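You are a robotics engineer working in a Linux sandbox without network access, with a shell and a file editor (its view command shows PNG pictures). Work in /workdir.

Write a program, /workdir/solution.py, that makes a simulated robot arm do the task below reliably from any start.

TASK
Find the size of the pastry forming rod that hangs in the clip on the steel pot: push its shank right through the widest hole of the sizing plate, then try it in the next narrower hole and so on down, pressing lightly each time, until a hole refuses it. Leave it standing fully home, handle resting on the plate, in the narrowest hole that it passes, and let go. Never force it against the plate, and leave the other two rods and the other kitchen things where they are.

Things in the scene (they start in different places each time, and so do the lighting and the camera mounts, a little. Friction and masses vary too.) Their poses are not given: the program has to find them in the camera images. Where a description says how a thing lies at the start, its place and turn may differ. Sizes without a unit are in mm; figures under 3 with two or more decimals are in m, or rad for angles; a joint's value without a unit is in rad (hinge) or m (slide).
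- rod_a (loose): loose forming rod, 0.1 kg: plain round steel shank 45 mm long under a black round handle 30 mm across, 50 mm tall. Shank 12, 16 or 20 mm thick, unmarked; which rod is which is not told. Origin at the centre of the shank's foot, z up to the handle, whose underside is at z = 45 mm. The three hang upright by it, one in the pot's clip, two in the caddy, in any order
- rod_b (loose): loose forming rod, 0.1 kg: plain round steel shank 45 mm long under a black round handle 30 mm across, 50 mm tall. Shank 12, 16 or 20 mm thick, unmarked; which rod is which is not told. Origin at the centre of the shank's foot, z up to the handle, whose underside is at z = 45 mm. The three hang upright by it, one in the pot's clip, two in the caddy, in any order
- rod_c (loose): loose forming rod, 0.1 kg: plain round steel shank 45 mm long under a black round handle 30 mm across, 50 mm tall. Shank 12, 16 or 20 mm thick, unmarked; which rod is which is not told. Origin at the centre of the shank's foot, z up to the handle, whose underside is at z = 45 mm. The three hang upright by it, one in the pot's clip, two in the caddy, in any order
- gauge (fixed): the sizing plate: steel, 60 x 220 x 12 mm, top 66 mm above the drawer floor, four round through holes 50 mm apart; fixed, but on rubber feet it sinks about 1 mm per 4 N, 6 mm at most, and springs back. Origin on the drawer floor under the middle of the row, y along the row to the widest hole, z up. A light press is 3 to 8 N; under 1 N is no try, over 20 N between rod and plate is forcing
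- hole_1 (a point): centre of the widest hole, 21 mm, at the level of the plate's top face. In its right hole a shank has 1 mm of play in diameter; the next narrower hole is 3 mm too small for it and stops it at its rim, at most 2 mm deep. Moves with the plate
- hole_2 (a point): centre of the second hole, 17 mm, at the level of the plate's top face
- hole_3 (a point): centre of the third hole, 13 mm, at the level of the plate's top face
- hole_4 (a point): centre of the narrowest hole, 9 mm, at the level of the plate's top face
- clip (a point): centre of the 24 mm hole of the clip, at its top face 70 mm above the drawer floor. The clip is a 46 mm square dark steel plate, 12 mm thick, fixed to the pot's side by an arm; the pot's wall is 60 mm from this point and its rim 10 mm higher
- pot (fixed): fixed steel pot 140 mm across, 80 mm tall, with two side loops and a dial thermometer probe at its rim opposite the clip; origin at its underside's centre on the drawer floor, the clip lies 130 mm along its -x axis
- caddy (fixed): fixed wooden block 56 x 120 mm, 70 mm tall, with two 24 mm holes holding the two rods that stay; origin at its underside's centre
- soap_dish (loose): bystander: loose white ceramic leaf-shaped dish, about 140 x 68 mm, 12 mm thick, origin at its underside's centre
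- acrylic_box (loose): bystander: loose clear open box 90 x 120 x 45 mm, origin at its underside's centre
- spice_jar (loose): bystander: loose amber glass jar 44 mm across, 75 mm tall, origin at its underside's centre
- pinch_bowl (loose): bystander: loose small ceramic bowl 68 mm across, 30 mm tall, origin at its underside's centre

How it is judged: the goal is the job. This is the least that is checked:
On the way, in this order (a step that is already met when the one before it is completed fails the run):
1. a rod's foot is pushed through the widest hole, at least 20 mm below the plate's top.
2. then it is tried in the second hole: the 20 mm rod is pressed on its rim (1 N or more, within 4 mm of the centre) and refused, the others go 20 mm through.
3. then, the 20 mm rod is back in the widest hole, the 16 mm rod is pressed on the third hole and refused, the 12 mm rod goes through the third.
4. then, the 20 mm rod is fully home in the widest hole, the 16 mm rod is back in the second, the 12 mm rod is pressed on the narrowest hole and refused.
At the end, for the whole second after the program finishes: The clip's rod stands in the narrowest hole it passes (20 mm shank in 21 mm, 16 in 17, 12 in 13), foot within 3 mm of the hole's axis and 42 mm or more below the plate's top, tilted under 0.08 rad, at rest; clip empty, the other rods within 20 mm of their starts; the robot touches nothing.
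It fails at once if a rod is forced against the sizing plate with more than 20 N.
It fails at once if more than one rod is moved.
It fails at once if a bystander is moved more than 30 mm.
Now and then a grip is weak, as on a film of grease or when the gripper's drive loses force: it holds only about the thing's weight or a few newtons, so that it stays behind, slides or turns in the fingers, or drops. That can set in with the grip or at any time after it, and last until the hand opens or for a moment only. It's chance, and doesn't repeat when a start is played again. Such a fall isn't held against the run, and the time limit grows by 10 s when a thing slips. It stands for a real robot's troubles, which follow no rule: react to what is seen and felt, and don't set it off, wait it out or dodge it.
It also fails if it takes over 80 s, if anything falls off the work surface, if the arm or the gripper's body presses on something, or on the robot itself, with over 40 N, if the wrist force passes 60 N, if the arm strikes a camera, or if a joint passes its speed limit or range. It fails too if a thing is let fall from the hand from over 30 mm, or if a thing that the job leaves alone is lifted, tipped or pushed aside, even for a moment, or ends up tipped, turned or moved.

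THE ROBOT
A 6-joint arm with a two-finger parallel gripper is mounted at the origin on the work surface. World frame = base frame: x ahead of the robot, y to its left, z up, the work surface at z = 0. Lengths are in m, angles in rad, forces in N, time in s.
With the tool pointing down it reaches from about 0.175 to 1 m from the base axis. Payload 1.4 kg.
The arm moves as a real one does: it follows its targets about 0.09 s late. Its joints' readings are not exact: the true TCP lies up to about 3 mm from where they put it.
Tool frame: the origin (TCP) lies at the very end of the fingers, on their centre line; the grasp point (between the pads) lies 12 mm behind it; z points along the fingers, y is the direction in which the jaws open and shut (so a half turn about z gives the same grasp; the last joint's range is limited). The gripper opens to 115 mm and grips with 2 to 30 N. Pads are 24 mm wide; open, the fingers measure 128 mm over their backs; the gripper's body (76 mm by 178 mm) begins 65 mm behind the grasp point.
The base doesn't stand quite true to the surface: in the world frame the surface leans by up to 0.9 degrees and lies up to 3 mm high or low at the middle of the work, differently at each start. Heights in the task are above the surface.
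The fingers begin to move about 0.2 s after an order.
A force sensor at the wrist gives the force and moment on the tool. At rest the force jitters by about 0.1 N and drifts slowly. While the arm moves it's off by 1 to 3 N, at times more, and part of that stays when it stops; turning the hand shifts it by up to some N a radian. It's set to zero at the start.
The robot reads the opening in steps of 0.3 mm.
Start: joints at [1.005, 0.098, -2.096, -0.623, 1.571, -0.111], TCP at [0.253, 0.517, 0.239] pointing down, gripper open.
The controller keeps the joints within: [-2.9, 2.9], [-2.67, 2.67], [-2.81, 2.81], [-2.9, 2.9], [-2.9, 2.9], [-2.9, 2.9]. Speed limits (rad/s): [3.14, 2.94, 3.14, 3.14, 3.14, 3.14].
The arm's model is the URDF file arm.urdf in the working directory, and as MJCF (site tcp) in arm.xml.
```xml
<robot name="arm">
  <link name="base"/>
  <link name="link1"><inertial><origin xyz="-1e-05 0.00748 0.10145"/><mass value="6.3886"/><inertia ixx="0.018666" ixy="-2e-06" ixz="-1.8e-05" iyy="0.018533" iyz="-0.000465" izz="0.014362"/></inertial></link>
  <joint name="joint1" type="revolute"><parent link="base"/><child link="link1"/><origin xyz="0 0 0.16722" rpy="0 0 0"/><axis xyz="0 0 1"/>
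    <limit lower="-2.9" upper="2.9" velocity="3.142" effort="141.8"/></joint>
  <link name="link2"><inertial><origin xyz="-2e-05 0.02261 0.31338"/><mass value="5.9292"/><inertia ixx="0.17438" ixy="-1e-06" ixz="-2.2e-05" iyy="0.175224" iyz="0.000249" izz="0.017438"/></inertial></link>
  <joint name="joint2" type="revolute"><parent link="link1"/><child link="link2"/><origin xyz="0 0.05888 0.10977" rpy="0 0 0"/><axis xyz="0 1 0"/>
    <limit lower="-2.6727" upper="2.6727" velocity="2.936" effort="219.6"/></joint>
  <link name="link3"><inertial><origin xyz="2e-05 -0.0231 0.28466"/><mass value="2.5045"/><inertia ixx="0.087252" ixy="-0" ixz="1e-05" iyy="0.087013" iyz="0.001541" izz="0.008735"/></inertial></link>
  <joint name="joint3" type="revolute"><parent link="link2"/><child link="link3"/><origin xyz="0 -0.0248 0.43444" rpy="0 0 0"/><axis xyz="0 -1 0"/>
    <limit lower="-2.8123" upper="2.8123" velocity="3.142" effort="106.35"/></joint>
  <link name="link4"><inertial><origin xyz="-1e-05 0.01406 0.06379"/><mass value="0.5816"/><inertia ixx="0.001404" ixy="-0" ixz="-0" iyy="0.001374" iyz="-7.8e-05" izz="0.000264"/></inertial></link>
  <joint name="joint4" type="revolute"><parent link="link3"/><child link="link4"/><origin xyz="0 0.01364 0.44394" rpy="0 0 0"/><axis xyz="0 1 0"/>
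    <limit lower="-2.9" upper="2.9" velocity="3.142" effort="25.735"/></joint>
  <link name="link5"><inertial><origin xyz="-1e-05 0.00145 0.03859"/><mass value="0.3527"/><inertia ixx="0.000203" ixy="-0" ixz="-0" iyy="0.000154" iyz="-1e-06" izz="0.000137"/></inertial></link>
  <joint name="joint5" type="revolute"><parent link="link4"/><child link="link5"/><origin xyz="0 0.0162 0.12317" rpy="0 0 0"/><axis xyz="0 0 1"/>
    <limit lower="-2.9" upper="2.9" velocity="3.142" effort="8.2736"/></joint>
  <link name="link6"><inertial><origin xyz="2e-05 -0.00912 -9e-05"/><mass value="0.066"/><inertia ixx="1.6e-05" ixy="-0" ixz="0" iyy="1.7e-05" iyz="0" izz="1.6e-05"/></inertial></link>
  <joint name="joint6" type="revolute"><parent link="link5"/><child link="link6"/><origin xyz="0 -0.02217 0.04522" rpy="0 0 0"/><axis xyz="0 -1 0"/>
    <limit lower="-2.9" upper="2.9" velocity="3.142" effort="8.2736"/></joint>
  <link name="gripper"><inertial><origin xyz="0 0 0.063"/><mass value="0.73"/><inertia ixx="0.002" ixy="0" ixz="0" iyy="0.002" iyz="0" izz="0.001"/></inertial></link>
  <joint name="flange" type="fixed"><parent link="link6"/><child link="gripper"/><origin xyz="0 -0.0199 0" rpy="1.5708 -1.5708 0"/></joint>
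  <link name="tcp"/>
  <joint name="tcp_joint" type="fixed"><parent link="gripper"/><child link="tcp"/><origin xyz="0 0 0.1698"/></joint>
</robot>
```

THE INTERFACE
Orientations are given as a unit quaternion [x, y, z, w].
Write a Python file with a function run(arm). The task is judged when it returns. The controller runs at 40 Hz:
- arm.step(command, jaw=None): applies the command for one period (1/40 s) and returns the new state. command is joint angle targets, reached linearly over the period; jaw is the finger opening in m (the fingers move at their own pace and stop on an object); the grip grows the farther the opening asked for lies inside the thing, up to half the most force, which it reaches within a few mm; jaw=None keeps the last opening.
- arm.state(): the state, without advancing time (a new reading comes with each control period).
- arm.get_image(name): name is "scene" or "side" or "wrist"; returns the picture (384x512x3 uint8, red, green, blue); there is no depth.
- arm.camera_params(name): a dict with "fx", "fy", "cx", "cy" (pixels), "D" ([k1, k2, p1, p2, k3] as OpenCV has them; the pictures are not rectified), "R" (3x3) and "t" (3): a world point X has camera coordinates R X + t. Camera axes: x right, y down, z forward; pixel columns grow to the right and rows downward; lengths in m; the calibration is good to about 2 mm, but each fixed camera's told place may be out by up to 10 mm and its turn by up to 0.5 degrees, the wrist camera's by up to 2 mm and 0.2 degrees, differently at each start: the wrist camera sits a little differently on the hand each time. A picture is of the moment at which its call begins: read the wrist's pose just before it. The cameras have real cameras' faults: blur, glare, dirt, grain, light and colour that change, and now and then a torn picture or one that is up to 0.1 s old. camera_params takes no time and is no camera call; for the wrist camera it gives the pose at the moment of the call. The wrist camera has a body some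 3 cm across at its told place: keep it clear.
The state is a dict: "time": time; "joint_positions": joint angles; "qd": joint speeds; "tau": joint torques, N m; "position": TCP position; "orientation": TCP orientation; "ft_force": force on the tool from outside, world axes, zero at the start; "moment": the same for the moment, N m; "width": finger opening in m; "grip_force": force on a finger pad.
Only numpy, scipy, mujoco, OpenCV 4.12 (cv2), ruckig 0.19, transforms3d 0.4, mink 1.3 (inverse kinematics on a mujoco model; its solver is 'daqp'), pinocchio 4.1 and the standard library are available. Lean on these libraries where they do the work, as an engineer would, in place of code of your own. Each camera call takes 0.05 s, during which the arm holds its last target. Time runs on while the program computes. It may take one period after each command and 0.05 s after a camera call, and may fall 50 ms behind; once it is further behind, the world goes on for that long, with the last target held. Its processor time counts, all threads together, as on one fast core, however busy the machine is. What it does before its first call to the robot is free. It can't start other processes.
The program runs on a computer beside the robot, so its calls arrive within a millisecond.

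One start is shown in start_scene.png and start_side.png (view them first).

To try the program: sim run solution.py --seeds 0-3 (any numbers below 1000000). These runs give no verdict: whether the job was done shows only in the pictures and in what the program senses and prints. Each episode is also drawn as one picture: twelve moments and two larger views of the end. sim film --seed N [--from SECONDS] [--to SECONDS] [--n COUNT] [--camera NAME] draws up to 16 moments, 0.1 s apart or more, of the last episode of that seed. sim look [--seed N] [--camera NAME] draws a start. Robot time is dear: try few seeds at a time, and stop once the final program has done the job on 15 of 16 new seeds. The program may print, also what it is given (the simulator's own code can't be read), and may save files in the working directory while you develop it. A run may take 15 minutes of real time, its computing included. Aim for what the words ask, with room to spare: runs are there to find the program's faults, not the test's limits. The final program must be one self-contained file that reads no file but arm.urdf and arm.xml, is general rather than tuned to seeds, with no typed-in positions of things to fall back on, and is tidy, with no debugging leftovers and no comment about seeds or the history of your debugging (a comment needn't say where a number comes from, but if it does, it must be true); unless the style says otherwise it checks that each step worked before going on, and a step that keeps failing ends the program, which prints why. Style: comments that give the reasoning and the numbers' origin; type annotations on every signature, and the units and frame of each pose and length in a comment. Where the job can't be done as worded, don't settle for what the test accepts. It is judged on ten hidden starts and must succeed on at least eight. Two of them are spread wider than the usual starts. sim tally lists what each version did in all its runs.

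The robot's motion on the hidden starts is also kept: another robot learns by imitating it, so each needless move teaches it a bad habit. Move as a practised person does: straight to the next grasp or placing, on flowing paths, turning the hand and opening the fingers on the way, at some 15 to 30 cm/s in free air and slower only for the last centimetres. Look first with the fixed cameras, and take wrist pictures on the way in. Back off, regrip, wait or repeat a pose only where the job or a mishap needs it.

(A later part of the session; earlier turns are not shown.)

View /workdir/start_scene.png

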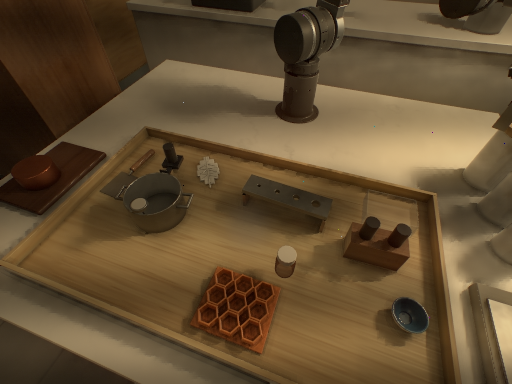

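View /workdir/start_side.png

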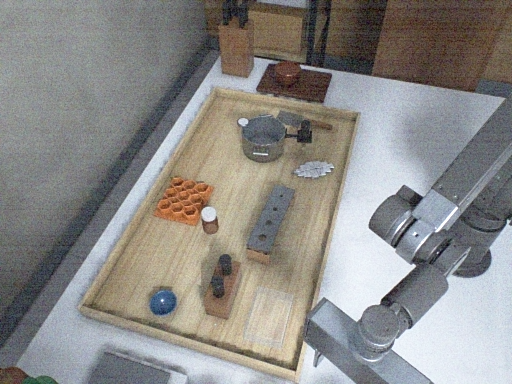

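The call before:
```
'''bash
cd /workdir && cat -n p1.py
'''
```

```text
     1	"""Size the rod that hangs in the pot's clip by trying it in the sizing plate's holes.
     2	
     3	The fixed cameras find the plate and the rod to about a centimetre. The wrist camera then
     4	sees the rod's foot and the hole in one picture, so that the errors of the joints and of the
     5	camera's mount cancel. The wrist force decides whether a hole passes or refuses the rod.
     6	
     7	Units are m, rad, N and s unless a comment says px. Frames:
     8	  world  the robot's base frame, z up.
     9	  hand   origin at the TCP, x towards the wrist camera, y along the jaws, z up the fingers.
    10	  plate  origin in the middle of its top face, y towards the widest hole, z up.
    11	  rod    origin in the middle of the handle, z from the foot to the handle.
    12	A hand pose is (x, y, z, yaw, pitch) in the world; at pitch 0 the fingers point down.
    13	"""
    14	from __future__ import annotations
    15	
    16	from collections import deque
    17	from dataclasses import dataclass
    18	from enum import Enum, auto
    19	from functools import cached_property
    20	from typing import Any, Callable, Sequence
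    21	
    22	import cv2
    23	import mink
    24	import mujoco
    25	import numpy as np
    26	import ruckig
    27	from scipy.spatial.transform import Rotation
    28	
    29	cv2.setNumThreads(1)  # the time of all threads is charged together
    30	
    31	Array = np.ndarray
    32	Vector = Sequence[float] | Array
    33	
    34	# Sizes from the task's description, m. Heights are above the drawer's floor.
    35	PLATE_TOP, PLATE_HALF_WIDTH, PLATE_HALF_LENGTH = 0.066, 0.030, 0.110
    36	HOLE_DIAMETERS = (0.021, 0.017, 0.013, 0.009)
    37	HOLE_Y = (0.075, 0.025, -0.025, -0.075)  # plate frame
    38	SHANK_DIAMETERS = (0.020, 0.016, 0.012)  # shank i fits hole i and no narrower one
    39	SHANK_LENGTH, HANDLE_LENGTH, HANDLE_RADIUS = 0.045, 0.050, 0.015
    40	CLIP_TOP, CLIP_HALF_WIDTH, CLIP_TO_POT = 0.070, 0.023, 0.130
    41	POT_RIM, POT_RADIUS = 0.080, 0.070
    42	GRASP_POINT = 0.012  # hand frame z of the middle of the pads
    43	FOOT_Z = -SHANK_LENGTH - HANDLE_LENGTH / 2  # rod frame
    44	
    45	# Measured with the wrist camera, m.
    46	FLOOR = 0.005  # the drawer's floor above the work surface; only a starting value for the fits
    47	HANDLE_SEEN_RADIUS = 0.01445  # the handle's outline is faceted and looks a little small
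    48	
    49	DT = 0.025  # control period, s
    50	UP = np.array([0.0, 0.0, 1.0])
    51	
    52	
    53	class Failure(Exception):
    54	    """A step keeps failing; the message says which."""
    55	
    56	
    57	class RodLost(Exception):
    58	    """The rod is no longer between the fingers."""
    59	
    60	
    61	class Snagged(Exception):
    62	    """The held rod met something during a move through free air."""
    63	
    64	
    65	def turn(yaw: float = 0.0, pitch: float = 0.0, roll: float = 0.0) -> Array:
    66	    """Rotation matrix Rz(yaw) Ry(pitch) Rx(roll), angles in rad."""
    67	    return Rotation.from_euler("ZYX", (yaw, pitch, roll)).as_matrix()
    68	
    69	
    70	def wrap(angle: float, period: float = 2 * np.pi) -> float:
    71	    """The equivalent angle nearest to zero, rad."""
    72	    return (angle + period / 2) % period - period / 2
    73	
    74	
    75	# ------------------------------------------------------------------------------- pictures
    76	
    77	@dataclass
    78	class View:
    79	    """A picture and its camera; a point X (m) has the camera coordinates R X + t."""
    80	    image: Array
    81	    camera: dict[str, Any]
    82	
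    83	    @property
    84	    def centre(self) -> Array:
    85	        """The camera's place in the view's frame, m."""
    86	        return -self.camera["R"].T @ self.camera["t"]
    87	
    88	    def project(self, points: Array) -> Array:
    89	        """Pixels (column, row) of points given in the view's frame, m."""
    90	        cam = self.camera
    91	        local = points @ cam["R"].T + cam["t"]
    92	        xy = local[..., :2] / np.maximum(local[..., 2:], 1e-3)
    93	        r2 = np.minimum((xy ** 2).sum(-1, keepdims=True), 4.0)
    94	        xy = xy * (1 + cam["D"][0] * r2 + cam["D"][1] * r2 ** 2)  # the other terms are zero
    95	        return xy * (cam["fx"], cam["fy"]) + (cam["cx"], cam["cy"])
    96	
    97	    def in_frame(self, origin: Array, axes: Array) -> View:
    98	        """The same picture for points given in another frame (origin in m, axes as columns)."""
    99	        cam = self.camera
   100	        return View(self.image, {**cam, "R": cam["R"] @ axes, "t": cam["t"] + cam["R"] @ origin})
   101	
   102	    @cached_property
   103	    def smooth(self) -> Array:
   104	        return cv2.GaussianBlur(self.image.astype(np.float32), (0, 0), 0.8)
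   105	
   106	    def warmth(self) -> Array:
   107	        """log(red / blue): high on wood, low on steel; a colour cast only adds a constant."""
   108	        return np.log((self.smooth[..., 0] + 5) / (self.smooth[..., 2] + 5))
   109	
   110	    @cached_property
   111	    def brightness(self) -> Array:
   112	        """Log brightness, to which the exposure only adds a constant."""
   113	        return np.log(self.smooth.mean(2) + 5)
   114	
   115	    def edges(self) -> Array:
   116	        """Colour structure tensor (xx, xy, yy) of each pixel, relative to the local brightness."""
   117	        opponent = np.array([[1 / 3, 1 / 3, 1 / 3], [1, 0, -1], [-0.5, 1, -0.5]], np.float32)
   118	        channels = cv2.transform(self.smooth, opponent)
   119	        gx = cv2.Sobel(channels, -1, 1, 0, scale=1 / 8)
   120	        gy = cv2.Sobel(channels, -1, 0, 1, scale=1 / 8)
   121	        # The cap keeps the faint edges of overexposed areas; the offset mutes grain in the dark.
   122	        level = np.minimum(cv2.blur(channels[..., 0], (15, 15)), 120) + 15
   123	        total = np.ones((1, 3), np.float32)
   124	        return cv2.merge([cv2.transform(a * b, total) / level ** 2
   125	                          for a, b in ((gx, gx), (gx, gy), (gy, gy))])
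   126	
   127	
   128	def sample(picture: Array, pixels: Array) -> Array:
   129	    """Bilinear values of a picture at a 2-D array of pixels."""
   130	    return cv2.remap(picture, pixels.astype(np.float32), None, cv2.INTER_LINEAR,
   131	                     borderMode=cv2.BORDER_REPLICATE)
   132	
   133	
   134	# -------------------------------------------------------------- survey with the fixed cameras
   135	
   136	CELL = 0.004  # m; about one pixel of the fixed cameras
   137	# World grid over the arm's reach in front of the base, and the offsets within a filter, m.
   138	GRID_X, GRID_Y = np.meshgrid(np.arange(0.15, 0.95, CELL), np.arange(-0.65, 0.65, CELL), indexing="ij")
   139	OFF_X, OFF_Y = np.meshgrid(*[np.arange(-33, 34) * CELL] * 2, indexing="ij")
   140	OFF_R = np.hypot(OFF_X, OFF_Y)
   141	
   142	
   143	def from_above(view: View, picture: Array, height: float) -> Array:
   144	    """A picture resampled onto the grid at a height above the drawer's floor, m."""
   145	    level = np.full_like(GRID_X, FLOOR + height)
   146	    return sample(picture, view.project(np.stack([GRID_X, GRID_Y, level], -1)))
   147	
   148	
   149	def distance_from(cell: tuple[int, ...]) -> Array:
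   150	    """Grid of the distances from one cell, m."""
   151	    return np.hypot(GRID_X - GRID_X[cell], GRID_Y - GRID_Y[cell])
   152	
   153	
   154	def mean_over(grid: Array, region: Array) -> Array:
   155	    """For each cell, the mean of the grid over a region of offsets."""
   156	    margin = int(np.min([np.nonzero(region), np.nonzero(region[::-1, ::-1])]))
   157	    region = region[margin:len(region) - margin, margin:len(region) - margin]
   158	    return cv2.filter2D(grid, -1, (region / region.sum()).astype(np.float32),
   159	                        borderType=cv2.BORDER_REPLICATE)
   160	
   161	
   162	def joint_peak(views: list[View], scores: list[Array]) -> tuple[float, Array, list[tuple[int, ...]]]:
   163	    """Best score, its place (world x, y, m) and each camera's own best cell there.
   164	
   165	    A camera's calibration can put it out by 20 mm and more, so the peaks need only lie near each
   166	    other. Each counts most across its line of sight, and less the farther away the camera is.
   167	    """
   168	    total = sum(cv2.dilate(s, np.ones((11, 11), np.uint8)) + 0.2 * s for s in scores)
   169	    best = np.unravel_index(total.argmax(), total.shape)
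   170	    cells = [np.unravel_index(np.where(distance_from(best) < 0.035, s, -np.inf).argmax(), s.shape) for s in scores]
   171	    weight, weighted = np.zeros((2, 2)), np.zeros(2)
   172	    for view, cell in zip(views, cells):
   173	        place = np.array([GRID_X[cell], GRID_Y[cell], PLATE_TOP])
   174	        sight = place - view.centre
   175	        across = (np.eye(3) - np.outer(sight, sight) / (sight @ sight))[:2, :2] / (sight @ sight)
   176	        weight, weighted = weight + across, weighted + across @ place[:2]
   177	    return float(total.max()), np.linalg.solve(weight, weighted), cells
   178	
   179	
   180	def survey_plate(views: list[View]) -> tuple[float, Array, float]:
   181	    """Score, centre (world x, y, m) and yaw of the plate: a steel rectangle amid wood."""
   182	    grids = [from_above(v, v.warmth(), PLATE_TOP) for v in views]
   183	
   184	    def plate_axes(yaw: float) -> tuple[Array, Array]:
   185	        return OFF_X * np.cos(yaw) + OFF_Y * np.sin(yaw), OFF_Y * np.cos(yaw) - OFF_X * np.sin(yaw)
   186	
   187	    def match(yaw: float) -> tuple[float, Array, list[tuple[int, ...]], float]:
   188	        across, along = plate_axes(yaw)
   189	        past_side, past_end = abs(across) - PLATE_HALF_WIDTH, abs(along) - PLATE_HALF_LENGTH
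   190	        face = (past_side < -0.002) & (past_end < -0.002)
   191	        sides = (abs(past_side - 0.009) < 0.007) & (past_end < -0.002)
   192	        ends = (abs(past_end - 0.009) < 0.007) & (past_side < -0.002)
   193	        # Taking the worse side rejects the drawer's border, which has wood on one side only.
   194	        scores = [np.minimum(mean_over(g, sides & (across > 0)), mean_over(g, sides & (across < 0)))
   195	                  + 0.5 * mean_over(g, ends) - 1.5 * mean_over(g, face) for g in grids]
   196	        return *joint_peak(views, scores), yaw
   197	
   198	    best = max(map(match, np.radians(np.arange(-90, 90, 12))), key=lambda m: m[0])
   199	    finer = map(match, best[3] + np.radians([-6, -3, 3, 6]))
   200	    score, centre, cells, yaw = max([best, *finer], key=lambda m: m[0])
   201	    # More wood shows through the wide holes than through the narrow ones.
   202	    across, along = plate_axes(yaw)
   203	    half_row = (abs(across) < 0.014) & (along > 0.010) & (along < 0.090)
   204	    excess = sum((mean_over(g, half_row) - mean_over(g, half_row[::-1, ::-1]))[c]
   205	                 for g, c in zip(grids, cells))
   206	    return score, centre, yaw if excess > 0 else yaw + np.pi
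   207	
   208	
   209	def survey_pot(views: list[View]) -> tuple[float, Array, list[tuple[int, ...]]]:
   210	    """Score, centre (world x, y, m) and each camera's cell of the pot: a steel disc amid wood."""
   211	    quarters = [(a * OFF_X > 0) & (b * OFF_Y > 0) for a in (1, -1) for b in (1, -1)]
   212	    inner, outer = abs(OFF_R - POT_RADIUS + 0.017) < 0.013, abs(OFF_R - POT_RADIUS - 0.012) < 0.008
   213	    scores = []
   214	    for view in views:
   215	        grid = from_above(view, view.warmth(), POT_RIM)
   216	        around = np.sort([mean_over(grid, outer & q) for q in quarters], 0)[:3].mean(0)
   217	        scores.append(around - np.max([mean_over(grid, inner & q) for q in quarters], 0))
   218	    return joint_peak(views, scores)
   219	
   220	
   221	def survey_handles(view: View) -> Array:
   222	    """Grid of how much each cell looks like an upright handle: dark from its base to its top."""
   223	    brightness = view.brightness
   224	    layers = [from_above(view, brightness, CLIP_TOP + share * HANDLE_LENGTH) for share in (0.1, 0.5, 0.95)]
   225	    column = [mean_over(layer, OFF_R < 0.013) for layer in layers]
   226	    around = mean_over(layers[-1], (OFF_R > 0.018) & (OFF_R < 0.030))
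   227	    return around + 0.5 * np.median(brightness) - np.max(column, 0) - 0.5 * np.mean(column, 0)
   228	
   229	
   230	def survey_fallen_rod(before: list[View], after: list[View], around: Array) -> list[Array]:
   231	    """Likely middles (world, m) of a handle that has fallen near a place, best first.
   232	
   233	    It is a small patch that has turned dark; the arm and its shadow darken large areas.
   234	    """
   235	    changes = [old.brightness - new.brightness for old, new in zip(before, after)]
   236	    nearby = np.hypot(GRID_X - around[0], GRID_Y - around[1]) < 0.35
   237	    quarters = [(abs(OFF_R - 0.045) < 0.008) & (a * OFF_X > 0) & (b * OFF_Y > 0) for a in (1, -1) for b in (1, -1)]
   238	    found = []
   239	    for height in (HANDLE_RADIUS, PLATE_TOP + HANDLE_RADIUS):
   240	        grids = [from_above(view, change, height) for view, change in zip(after, changes)]
   241	        scores = [nearby * np.maximum(mean_over(g, OFF_R < 0.014) - np.max([mean_over(g, q) for q in quarters], 0), 0)
   242	                  for g in grids]
   243	        for _ in range(3):
   244	            score, place, cells = joint_peak(after, scores)
   245	            found.append((score, np.array([*place, FLOOR + height])))
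   246	            scores = [s * (distance_from(cell) > 0.06) for s, cell in zip(scores, cells)]
   247	    return [place for _, place in sorted(found, key=lambda f: -f[0])]
   248	
   249	
   250	# -------------------------------------------------- fitting outlines in the wrist camera's pictures
   251	# An outline is an array (n, 3, 3): for each point its place (m), tangent and outward normal.
   252	
   253	FAINT_EDGE = 0.03  # relative brightness change per px at which an edge counts half
   254	# A fit's quality: right ones mostly reach 0.6 to 0.85, wrong ones 0.2 to 0.4.
   255	SURE_FIT, CLEAR_FIT, FAIR_FIT = 0.55, 0.48, 0.38
   256	
   257	
   258	def arc(centre: Vector, radius: float, count: int, half_angle: float = np.pi) -> Array:
   259	    """Level arc around the +x direction."""
   260	    angles = half_angle * ((2 * np.arange(count) + 1) / count - 1)
   261	    out = np.stack([np.cos(angles), np.sin(angles), np.zeros(count)], 1)
   262	    return np.stack([centre + radius * out, np.cross(UP, out), out], 1)
   263	
   264	
   265	def side(out: Vector, distance: float, half_length: float, count: int) -> Array:
   266	    """One side of a level rectangle around the origin."""
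   267	    out = np.tile(np.asarray(out, float), (count, 1))
   268	    along = np.cross(UP, out)
   269	    steps = half_length * ((2 * np.arange(count) + 1) / count - 1)
   270	    return np.stack([distance * out + steps[:, None] * along, along, out], 1)
   271	
< truncated lines 272-341 >
...       """Robust Gauss-Newton fit of a model's parameters, from its prior shifted by `shift` px.
   342	
   343	        The edges are looked up anew, in a narrower window, in each round.
   344	        """
   345	        prior, sigma, shift = (np.asarray(a, float) for a in (prior, sigma, shift))
   346	        params = prior.copy()
   347	        for window in (4, 3, 2, 2):
   348	            pixels, normals, weights = self._project(model(params))
   349	            jacobian = np.stack([((self.view.project(model(params + step)[:, 0]) - pixels) * normals).sum(1)
   350	                                 for step in np.diag(sigma / 100)], 1) * 100
   351	            offset, trust = self._nearest_edges(pixels + shift, normals, weights, window)
   352	            wanted, residual = offset + normals @ shift, offset
   353	            for _ in range(5):
   354	                weighted = jacobian.T * trust / (1 + (residual / (0.3 * window)) ** 2)
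   355	                step = np.linalg.solve(weighted @ jacobian + np.eye(len(params)),
   356	                                       weighted @ wanted - (params - prior) / sigma)
   357	                residual = wanted - jacobian @ step
   358	            params, shift = params + step * sigma, np.zeros(2)
   359	        visible = sample(self.visible, pixels[None])[0] > 0.99
   360	        inside = ((pixels >= 0) & (pixels < self.visible.shape[::-1])).all(1)
   361	        return Fit(params, (trust * (abs(residual) < 1.0))[visible & inside])
   362	
   363	    def _nearest_edges(self, pixels: Array, normals: Array, weights: Array, window: int) -> tuple[Array, Array]:
   364	        """Sub-pixel offset (px, along the normal) of the best edge near each pixel, and its trust."""
   365	        offsets = np.arange(-window - 0.5, window + 0.51, 0.5)
   366	        probes = pixels[:, None] + offsets[:, None] * normals[:, None]
   367	        profile = np.sqrt(np.abs((sample(self.edges, probes) * weights[:, None]).sum(2)))
   368	        before, here, after = profile[:, :-2], profile[:, 1:-1], profile[:, 2:]
   369	        peaks = here * (here >= before) * (here > after)
   370	        pick = np.arange(len(pixels)), (peaks * np.exp(-0.5 * (offsets[1:-1] / window) ** 2)).argmax(1)
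   371	        bend = np.maximum(2 * here[pick] - before[pick] - after[pick], 1e-9)
   372	        offset = offsets[1:-1][pick[1]] + np.clip(0.25 * (after[pick] - before[pick]) / bend, -0.25, 0.25)
   373	        clear = sample(self.visible, probes).min(1) > 0.99
   374	        return offset, clear * peaks[pick] / (peaks[pick] + FAINT_EDGE)
   375	
   376	
   377	HOLE_RIMS = np.concatenate([arc((0, y, 0), d / 2, round(d * 1600)) for y, d in zip(HOLE_Y, HOLE_DIAMETERS)])
   378	PLATE_ENDS = np.concatenate([side((0, s, 0), PLATE_HALF_LENGTH, PLATE_HALF_WIDTH, 12) for s in (1, -1)])
   379	CLIP_SQUARE = np.concatenate([side(out, CLIP_HALF_WIDTH, CLIP_HALF_WIDTH, 12)
   380	                              for out in ((1, 0, 0), (0, 1, 0), (-1, 0, 0), (0, -1, 0))])
   381	HANDLE_TOP = arc((0, 0, HANDLE_LENGTH / 2), HANDLE_SEEN_RADIUS, 48)  # rod frame
   382	# Of the lower edges only the camera's side shows; the foot has a small bevel.
   383	HANDLE_BASE = arc((0, 0, -HANDLE_LENGTH / 2), HANDLE_SEEN_RADIUS, 20, 1.2)
   384	FOOT_POINTS = 16
   385	FEET = [arc((0, 0, FOOT_Z), d / 2 - 0.0003, FOOT_POINTS, 1.35) for d in SHANK_DIAMETERS]
   386	
   387	
   388	@dataclass
   389	class Plate:
   390	    """Centre of the top face (world, m) and its yaw, pitch and roll."""
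   391	    params: Array
   392	
   393	    def hole(self, index: int) -> Array:
   394	        """Centre of a hole at the top face, world, m."""
   395	        return self.params[:3] + turn(*self.params[3:6])[:, 1] * HOLE_Y[index]
   396	
   397	    def distance(self, place: Array) -> float:
   398	        """Level distance of a world place outside the plate's border, m; negative over the plate."""
   399	        across, along, _ = abs(turn(self.params[3]).T @ (place - self.params[:3]))
   400	        return float(max(across - PLATE_HALF_WIDTH, along - PLATE_HALF_LENGTH))
   401	
   402	    def reversed(self) -> Plate:
   403	        return Plate(self.params * (1, 1, 1, 1, -1, -1) + (0, 0, 0, np.pi, 0, 0))
   404	
   405	
   406	def fit_plate(matcher: EdgeMatcher, guess: Plate, wide: bool) -> tuple[Plate, float]:
   407	    """The plate and the fit's quality; `wide` searches as far as the survey can be wrong."""
   408	    towards_camera = matcher.view.centre - guess.params[:3]
   409	
   410	    def fit_from(start: Plate, shift: Array) -> Fit:
   411	        # The near long edge is doubled by the plate's side face, so only the far one is used.
   412	        far = -np.sign(towards_camera @ turn(start.params[3])[:, 0])
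   413	        border = np.concatenate([PLATE_ENDS, side((far, 0, 0), PLATE_HALF_WIDTH, PLATE_HALF_LENGTH, 40)])
   414	
   415	        def model(p: Array) -> Array:
   416	            axes = turn(*p[3:6])  # p[6]: glints on the chamfers make the holes look larger or smaller
   417	            return np.concatenate([placed(HOLE_RIMS, p[:3], axes, p[6]), placed(border, p[:3], axes)])
   418	
   419	        sigma = (0.02, 0.02, 0.008, 0.05) if wide else (0.003, 0.003, 0.002, 0.01)
   420	        return matcher.refine(model, (*start.params, 0.0), (*sigma, 0.006, 0.006, 0.0002), shift)
   421	
   422	    long_sides = [side((s, 0, 0), PLATE_HALF_WIDTH, PLATE_HALF_LENGTH, 16) for s in (1, -1)]
   423	    sparse = np.concatenate([HOLE_RIMS[::2], PLATE_ENDS[::2], *long_sides])
   424	    changes = [(0.0, 0.0)]
   425	    if wide:
   426	        changes = [(dz, dyaw) for dz in (-0.006, 0.0, 0.006) for dyaw in (-0.05, 0.0, 0.05)]
   427	    starts = [guess.params + (0, 0, dz, dyaw, 0, 0) for dz, dyaw in changes]
   428	    found = [matcher.search(placed(sparse, s[:3], turn(*s[3:])), 56 if wide else 8) for s in starts]
   429	    best = int(np.argmax([score for score, _ in found]))
   430	    fit = fit_from(Plate(starts[best]), found[best][1])
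   431	    if wide:  # again from nearby, now that the perspective is right
   432	        return fit_plate(matcher, Plate(fit.params[:6]), wide=False)
   433	    return Plate(fit.params[:6]), fit.quality
   434	
   435	
   436	def fit_rod_in_clip(matcher: EdgeMatcher, guess: Array) -> tuple[Array, Array, float]:
   437	    """Centres of the handle's underside and of the clip's top (world, m), and the quality."""
   438	    def model(p: Array) -> Array:
   439	        # p: the rod's place, the clip's yaw, and the clip's offset from the rod
   440	        return np.concatenate([placed(HANDLE_TOP, p[:3] + UP * HANDLE_LENGTH / 2, np.eye(3)),
   441	                               placed(CLIP_SQUARE, p[:3] + (p[4], p[5], 0), turn(p[3]))])
   442	
   443	    place = guess
   444	    for reach in (70, 10):  # px; the second pass starts with the right perspective
   445	        starts = [np.array([*place[:2], guess[2], yaw, 0, 0]) for yaw in np.radians(np.arange(-45, 45, 10))]
   446	        found = [matcher.search(model(s)[::2], reach) for s in starts]
   447	        best = int(np.argmax([score for score, _ in found]))
   448	        fit = matcher.refine(model, starts[best], (0.03, 0.03, 0.005, 0.1, 0.001, 0.001), found[best][1])
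   449	        place = fit.params[:3]
   450	    return fit.params[:3], fit.params[:3] + (*fit.params[4:], 0), fit.quality
   451	
   452	
   453	def fit_standing_rod(matcher: EdgeMatcher, guess: Array, reach: int) -> tuple[Array, float]:
   454	    """Centre of the handle's underside (world, m), from its top and a known height; the quality."""
   455	    def model(p: Array) -> Array:
   456	        return placed(HANDLE_TOP, p + UP * HANDLE_LENGTH / 2, np.eye(3))
   457	
   458	    fit = matcher.refine(model, guess, (0.01, 0.01, 0.001), matcher.search(model(guess), reach)[1])
   459	    return fit.params, fit.quality
   460	
   461	
   462	def fit_lying_rod(matcher: EdgeMatcher, guess: Array, shank: int) -> tuple[Array, float, float]:
   463	    """Middle of the handle (world, m), yaw of the way from it to the foot, and the quality."""
   464	    half, radius = HANDLE_LENGTH / 2, SHANK_DIAMETERS[shank] / 2
   465	    # In the rod frame with x towards the camera: the flanks, and the near half of each end's rim.
   466	    on_end = turn(pitch=np.pi / 2)
   467	    flanks = [placed(side((0, s, 0), r, length / 2, count), (0, 0, z), on_end) for r, length, z, count in
   468	              ((HANDLE_SEEN_RADIUS, HANDLE_LENGTH, 0, 16), (radius, SHANK_LENGTH, FOOT_Z + SHANK_LENGTH / 2, 10))
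   469	              for s in (1, -1)]
   470	    rims = [arc((0, 0, z), r, count, 1.0) for z, r, count in
   471	            ((half, HANDLE_SEEN_RADIUS, 10), (-half, HANDLE_SEEN_RADIUS, 10), (FOOT_Z, radius, 6))]
   472	    outline = np.concatenate(flanks + rims)
   473	
   474	    def axes(p: Array) -> Array:
   475	        z = -turn(p[3], p[4])[:, 0]  # p[4]: an end may be propped up
   476	        y = np.cross(z, matcher.view.centre - p[:3])
   477	        y /= np.linalg.norm(y)
   478	        return np.stack([np.cross(y, z), y, z], 1)
   479	
   480	    def model(p: Array) -> Array:
   481	        return placed(outline, p[:3], axes(p))
   482	
   483	    def quality(fit: Fit) -> float:
   484	        """The wood's grain is full of straight edges, so the handle must also be darker than both sides."""
   485	        darkness = min(matcher.darkness(placed(flank, fit.params[:3], axes(fit.params)), 0.005) for flank in flanks[:2])
   486	        return fit.quality * float(np.clip(darkness / 0.1, 0, 1))
   487	
   488	    starts = [np.array([*guess, yaw, 0.0]) for yaw in np.radians(np.arange(-180, 180, 8))]
   489	    found = [matcher.search(model(s)[::2], 40) for s in starts]
   490	    fit = max((matcher.refine(model, starts[i], (0.03, 0.03, 0.004, 0.1, 0.05), found[i][1])
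   491	               for i in np.argsort([score for score, _ in found])[-8:]), key=quality)
   492	    return fit.params[:3], float(fit.params[3]), quality(fit)
   493	
   494	
   495	@dataclass
   496	class Grip:
   497	    """How the rod sits in the hand: the handle's middle (hand frame, m), then pitch and roll."""
   498	    params: Array
   499	
   500	    @property
   501	    def pitch(self) -> float:
   502	        return float(self.params[3])
   503	
   504	    def point(self, z: float) -> Array:
   505	        """A point of the rod's axis (z in the rod frame) in the hand frame, m."""
   506	        return self.params[:3] + z * turn(0, *self.params[3:])[:, 2]
   507	
   508	    def outline(self, in_rod_frame: Array) -> Array:
   509	        return placed(in_rod_frame, self.params[:3], turn(0, *self.params[3:]))
   510	
   511	
   512	def fit_grip(matcher: EdgeMatcher, last: Grip, shank: int | None, swung: bool) -> tuple[Grip, float, Array]:
   513	    """The rod in the hand, the fit's quality, and how well each shank size matches the foot.
   514	
   515	    The matcher's view is in the hand frame. With shank None the best matching foot is used.
   516	    `swung` says that the rod's pitch is hardly known.
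   517	    """
   518	    handle = np.concatenate([HANDLE_TOP, HANDLE_BASE])
   519	    far_rim = HANDLE_TOP[HANDLE_TOP[:, 2, 0] < -0.7]
   520	
   521	    def refine(outline: Array, start: Vector, shift: Vector = (0.0, 0.0)) -> Fit:
   522	        # The pads leave the rod free to slide and to turn about y, but hardly to roll.
   523	        return matcher.refine(lambda p: Grip(p).outline(outline), start,
   524	                              (0.003, 0.002, 0.003, 0.02, 0.004), shift)
   525	
   526	    def quality(fit: Fit) -> float:
   527	        """The black top is nearly always darker than what lies behind it."""
   528	        return fit.quality * (1.0 if matcher.darkness(Grip(fit.params).outline(far_rim), 0.002) > 0.15 else 0.75)
   529	
   530	    def oddness(params: Vector) -> float:
   531	        """A hanging rod slides more readily than it turns."""
   532	        return 0.0 if swung else 0.3 * (abs(params[3] - last.pitch) + abs(params[4]))
   533	
   534	    def after_slip() -> Fit:
   535	        """The best of all slides and moderate turns that leave the handle between the pads."""
   536	        sparse = (handle if shank is None else np.concatenate([handle, FEET[shank]]))[::3]
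   537	        pivot = last.point((GRASP_POINT - last.params[2]) / np.cos(last.pitch))
   538	        moves = np.stack(np.meshgrid(np.arange(-0.006, 0.0061, 0.0015), 0, np.arange(-0.030, 0.024, 0.002)), -1)
   539	        # Beyond these pitches the outline's parts fall on each other, and match any strong edge.
   540	        pitches = np.arange(-0.7, 0.3, 0.035)
   541	        best = []
   542	        for pitch in pitches if swung else pitches[abs(pitches - last.pitch) < 0.25]:
   543	            for roll in (0.0,) if swung else (-0.12, -0.06, 0.0, 0.06, 0.12):
   544	                axes = turn(0, pitch, roll)
   545	                middles = pivot + moves.reshape(-1, 3) @ axes.T
   546	                scores = matcher.scores(placed(sparse, np.zeros(3), axes) + middles[:, None, None] * [[1], [0], [0]])
   547	                start = (*middles[scores.argmax()], pitch, roll)
   548	                best.append((scores.max() - oddness(start), start))
   549	        return max((refine(handle, start) for _, start in sorted(best)[-8:]),
   550	                   key=lambda fit: quality(fit) - oddness(fit.params))
   551	
   552	    handle_fit = refine(handle, last.params, matcher.search(last.outline(handle), 9)[1])
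   553	    if swung or quality(handle_fit) < SURE_FIT:
   554	        moved = after_slip()
   555	        if quality(moved) > max(quality(handle_fit) + (0 if swung else 0.08), CLEAR_FIT):
   556	            handle_fit = moved
   557	    fits = [refine(np.concatenate([handle, foot]), handle_fit.params) for foot in FEET]
   558	    matches = np.array([f.support[-FOOT_POINTS:].mean() if f.quality else 0.0 for f in fits])
   559	    chosen = fits[int(matches.argmax()) if shank is None else shank]
   560	    return Grip(chosen.params), quality(handle_fit), matches
   561	
   562	
   563	def hidden_by_hand(hand_view: View, grip: Grip) -> Array:
   564	    """Mask of the pixels that the closed fingers and the rod cover."""
   565	    fingers = np.array([(x, s * y, z) for x in (-0.014, 0.014) for s in (1, -1)
   566	                        for y, z in ((0.025, -0.001), (0.040, 0.060))])
   567	    handle = grip.outline(np.concatenate([arc((0, 0, s * HANDLE_LENGTH / 2), HANDLE_RADIUS + 0.001, 16)
   568	                                          for s in (1, -1)]))[:, 0]
   569	    shank = grip.outline(np.concatenate([arc((0, 0, z), max(SHANK_DIAMETERS) / 2, 16) for z in (FOOT_Z, 0)]))[:, 0]
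   570	    mask = np.zeros(hand_view.image.shape[:2], np.uint8)
   571	    for part in (fingers, handle, shank):
   572	        cv2.fillConvexPoly(mask, cv2.convexHull(hand_view.project(part).round().astype(np.int32)), 1)
   573	    return mask
   574	
   575
```

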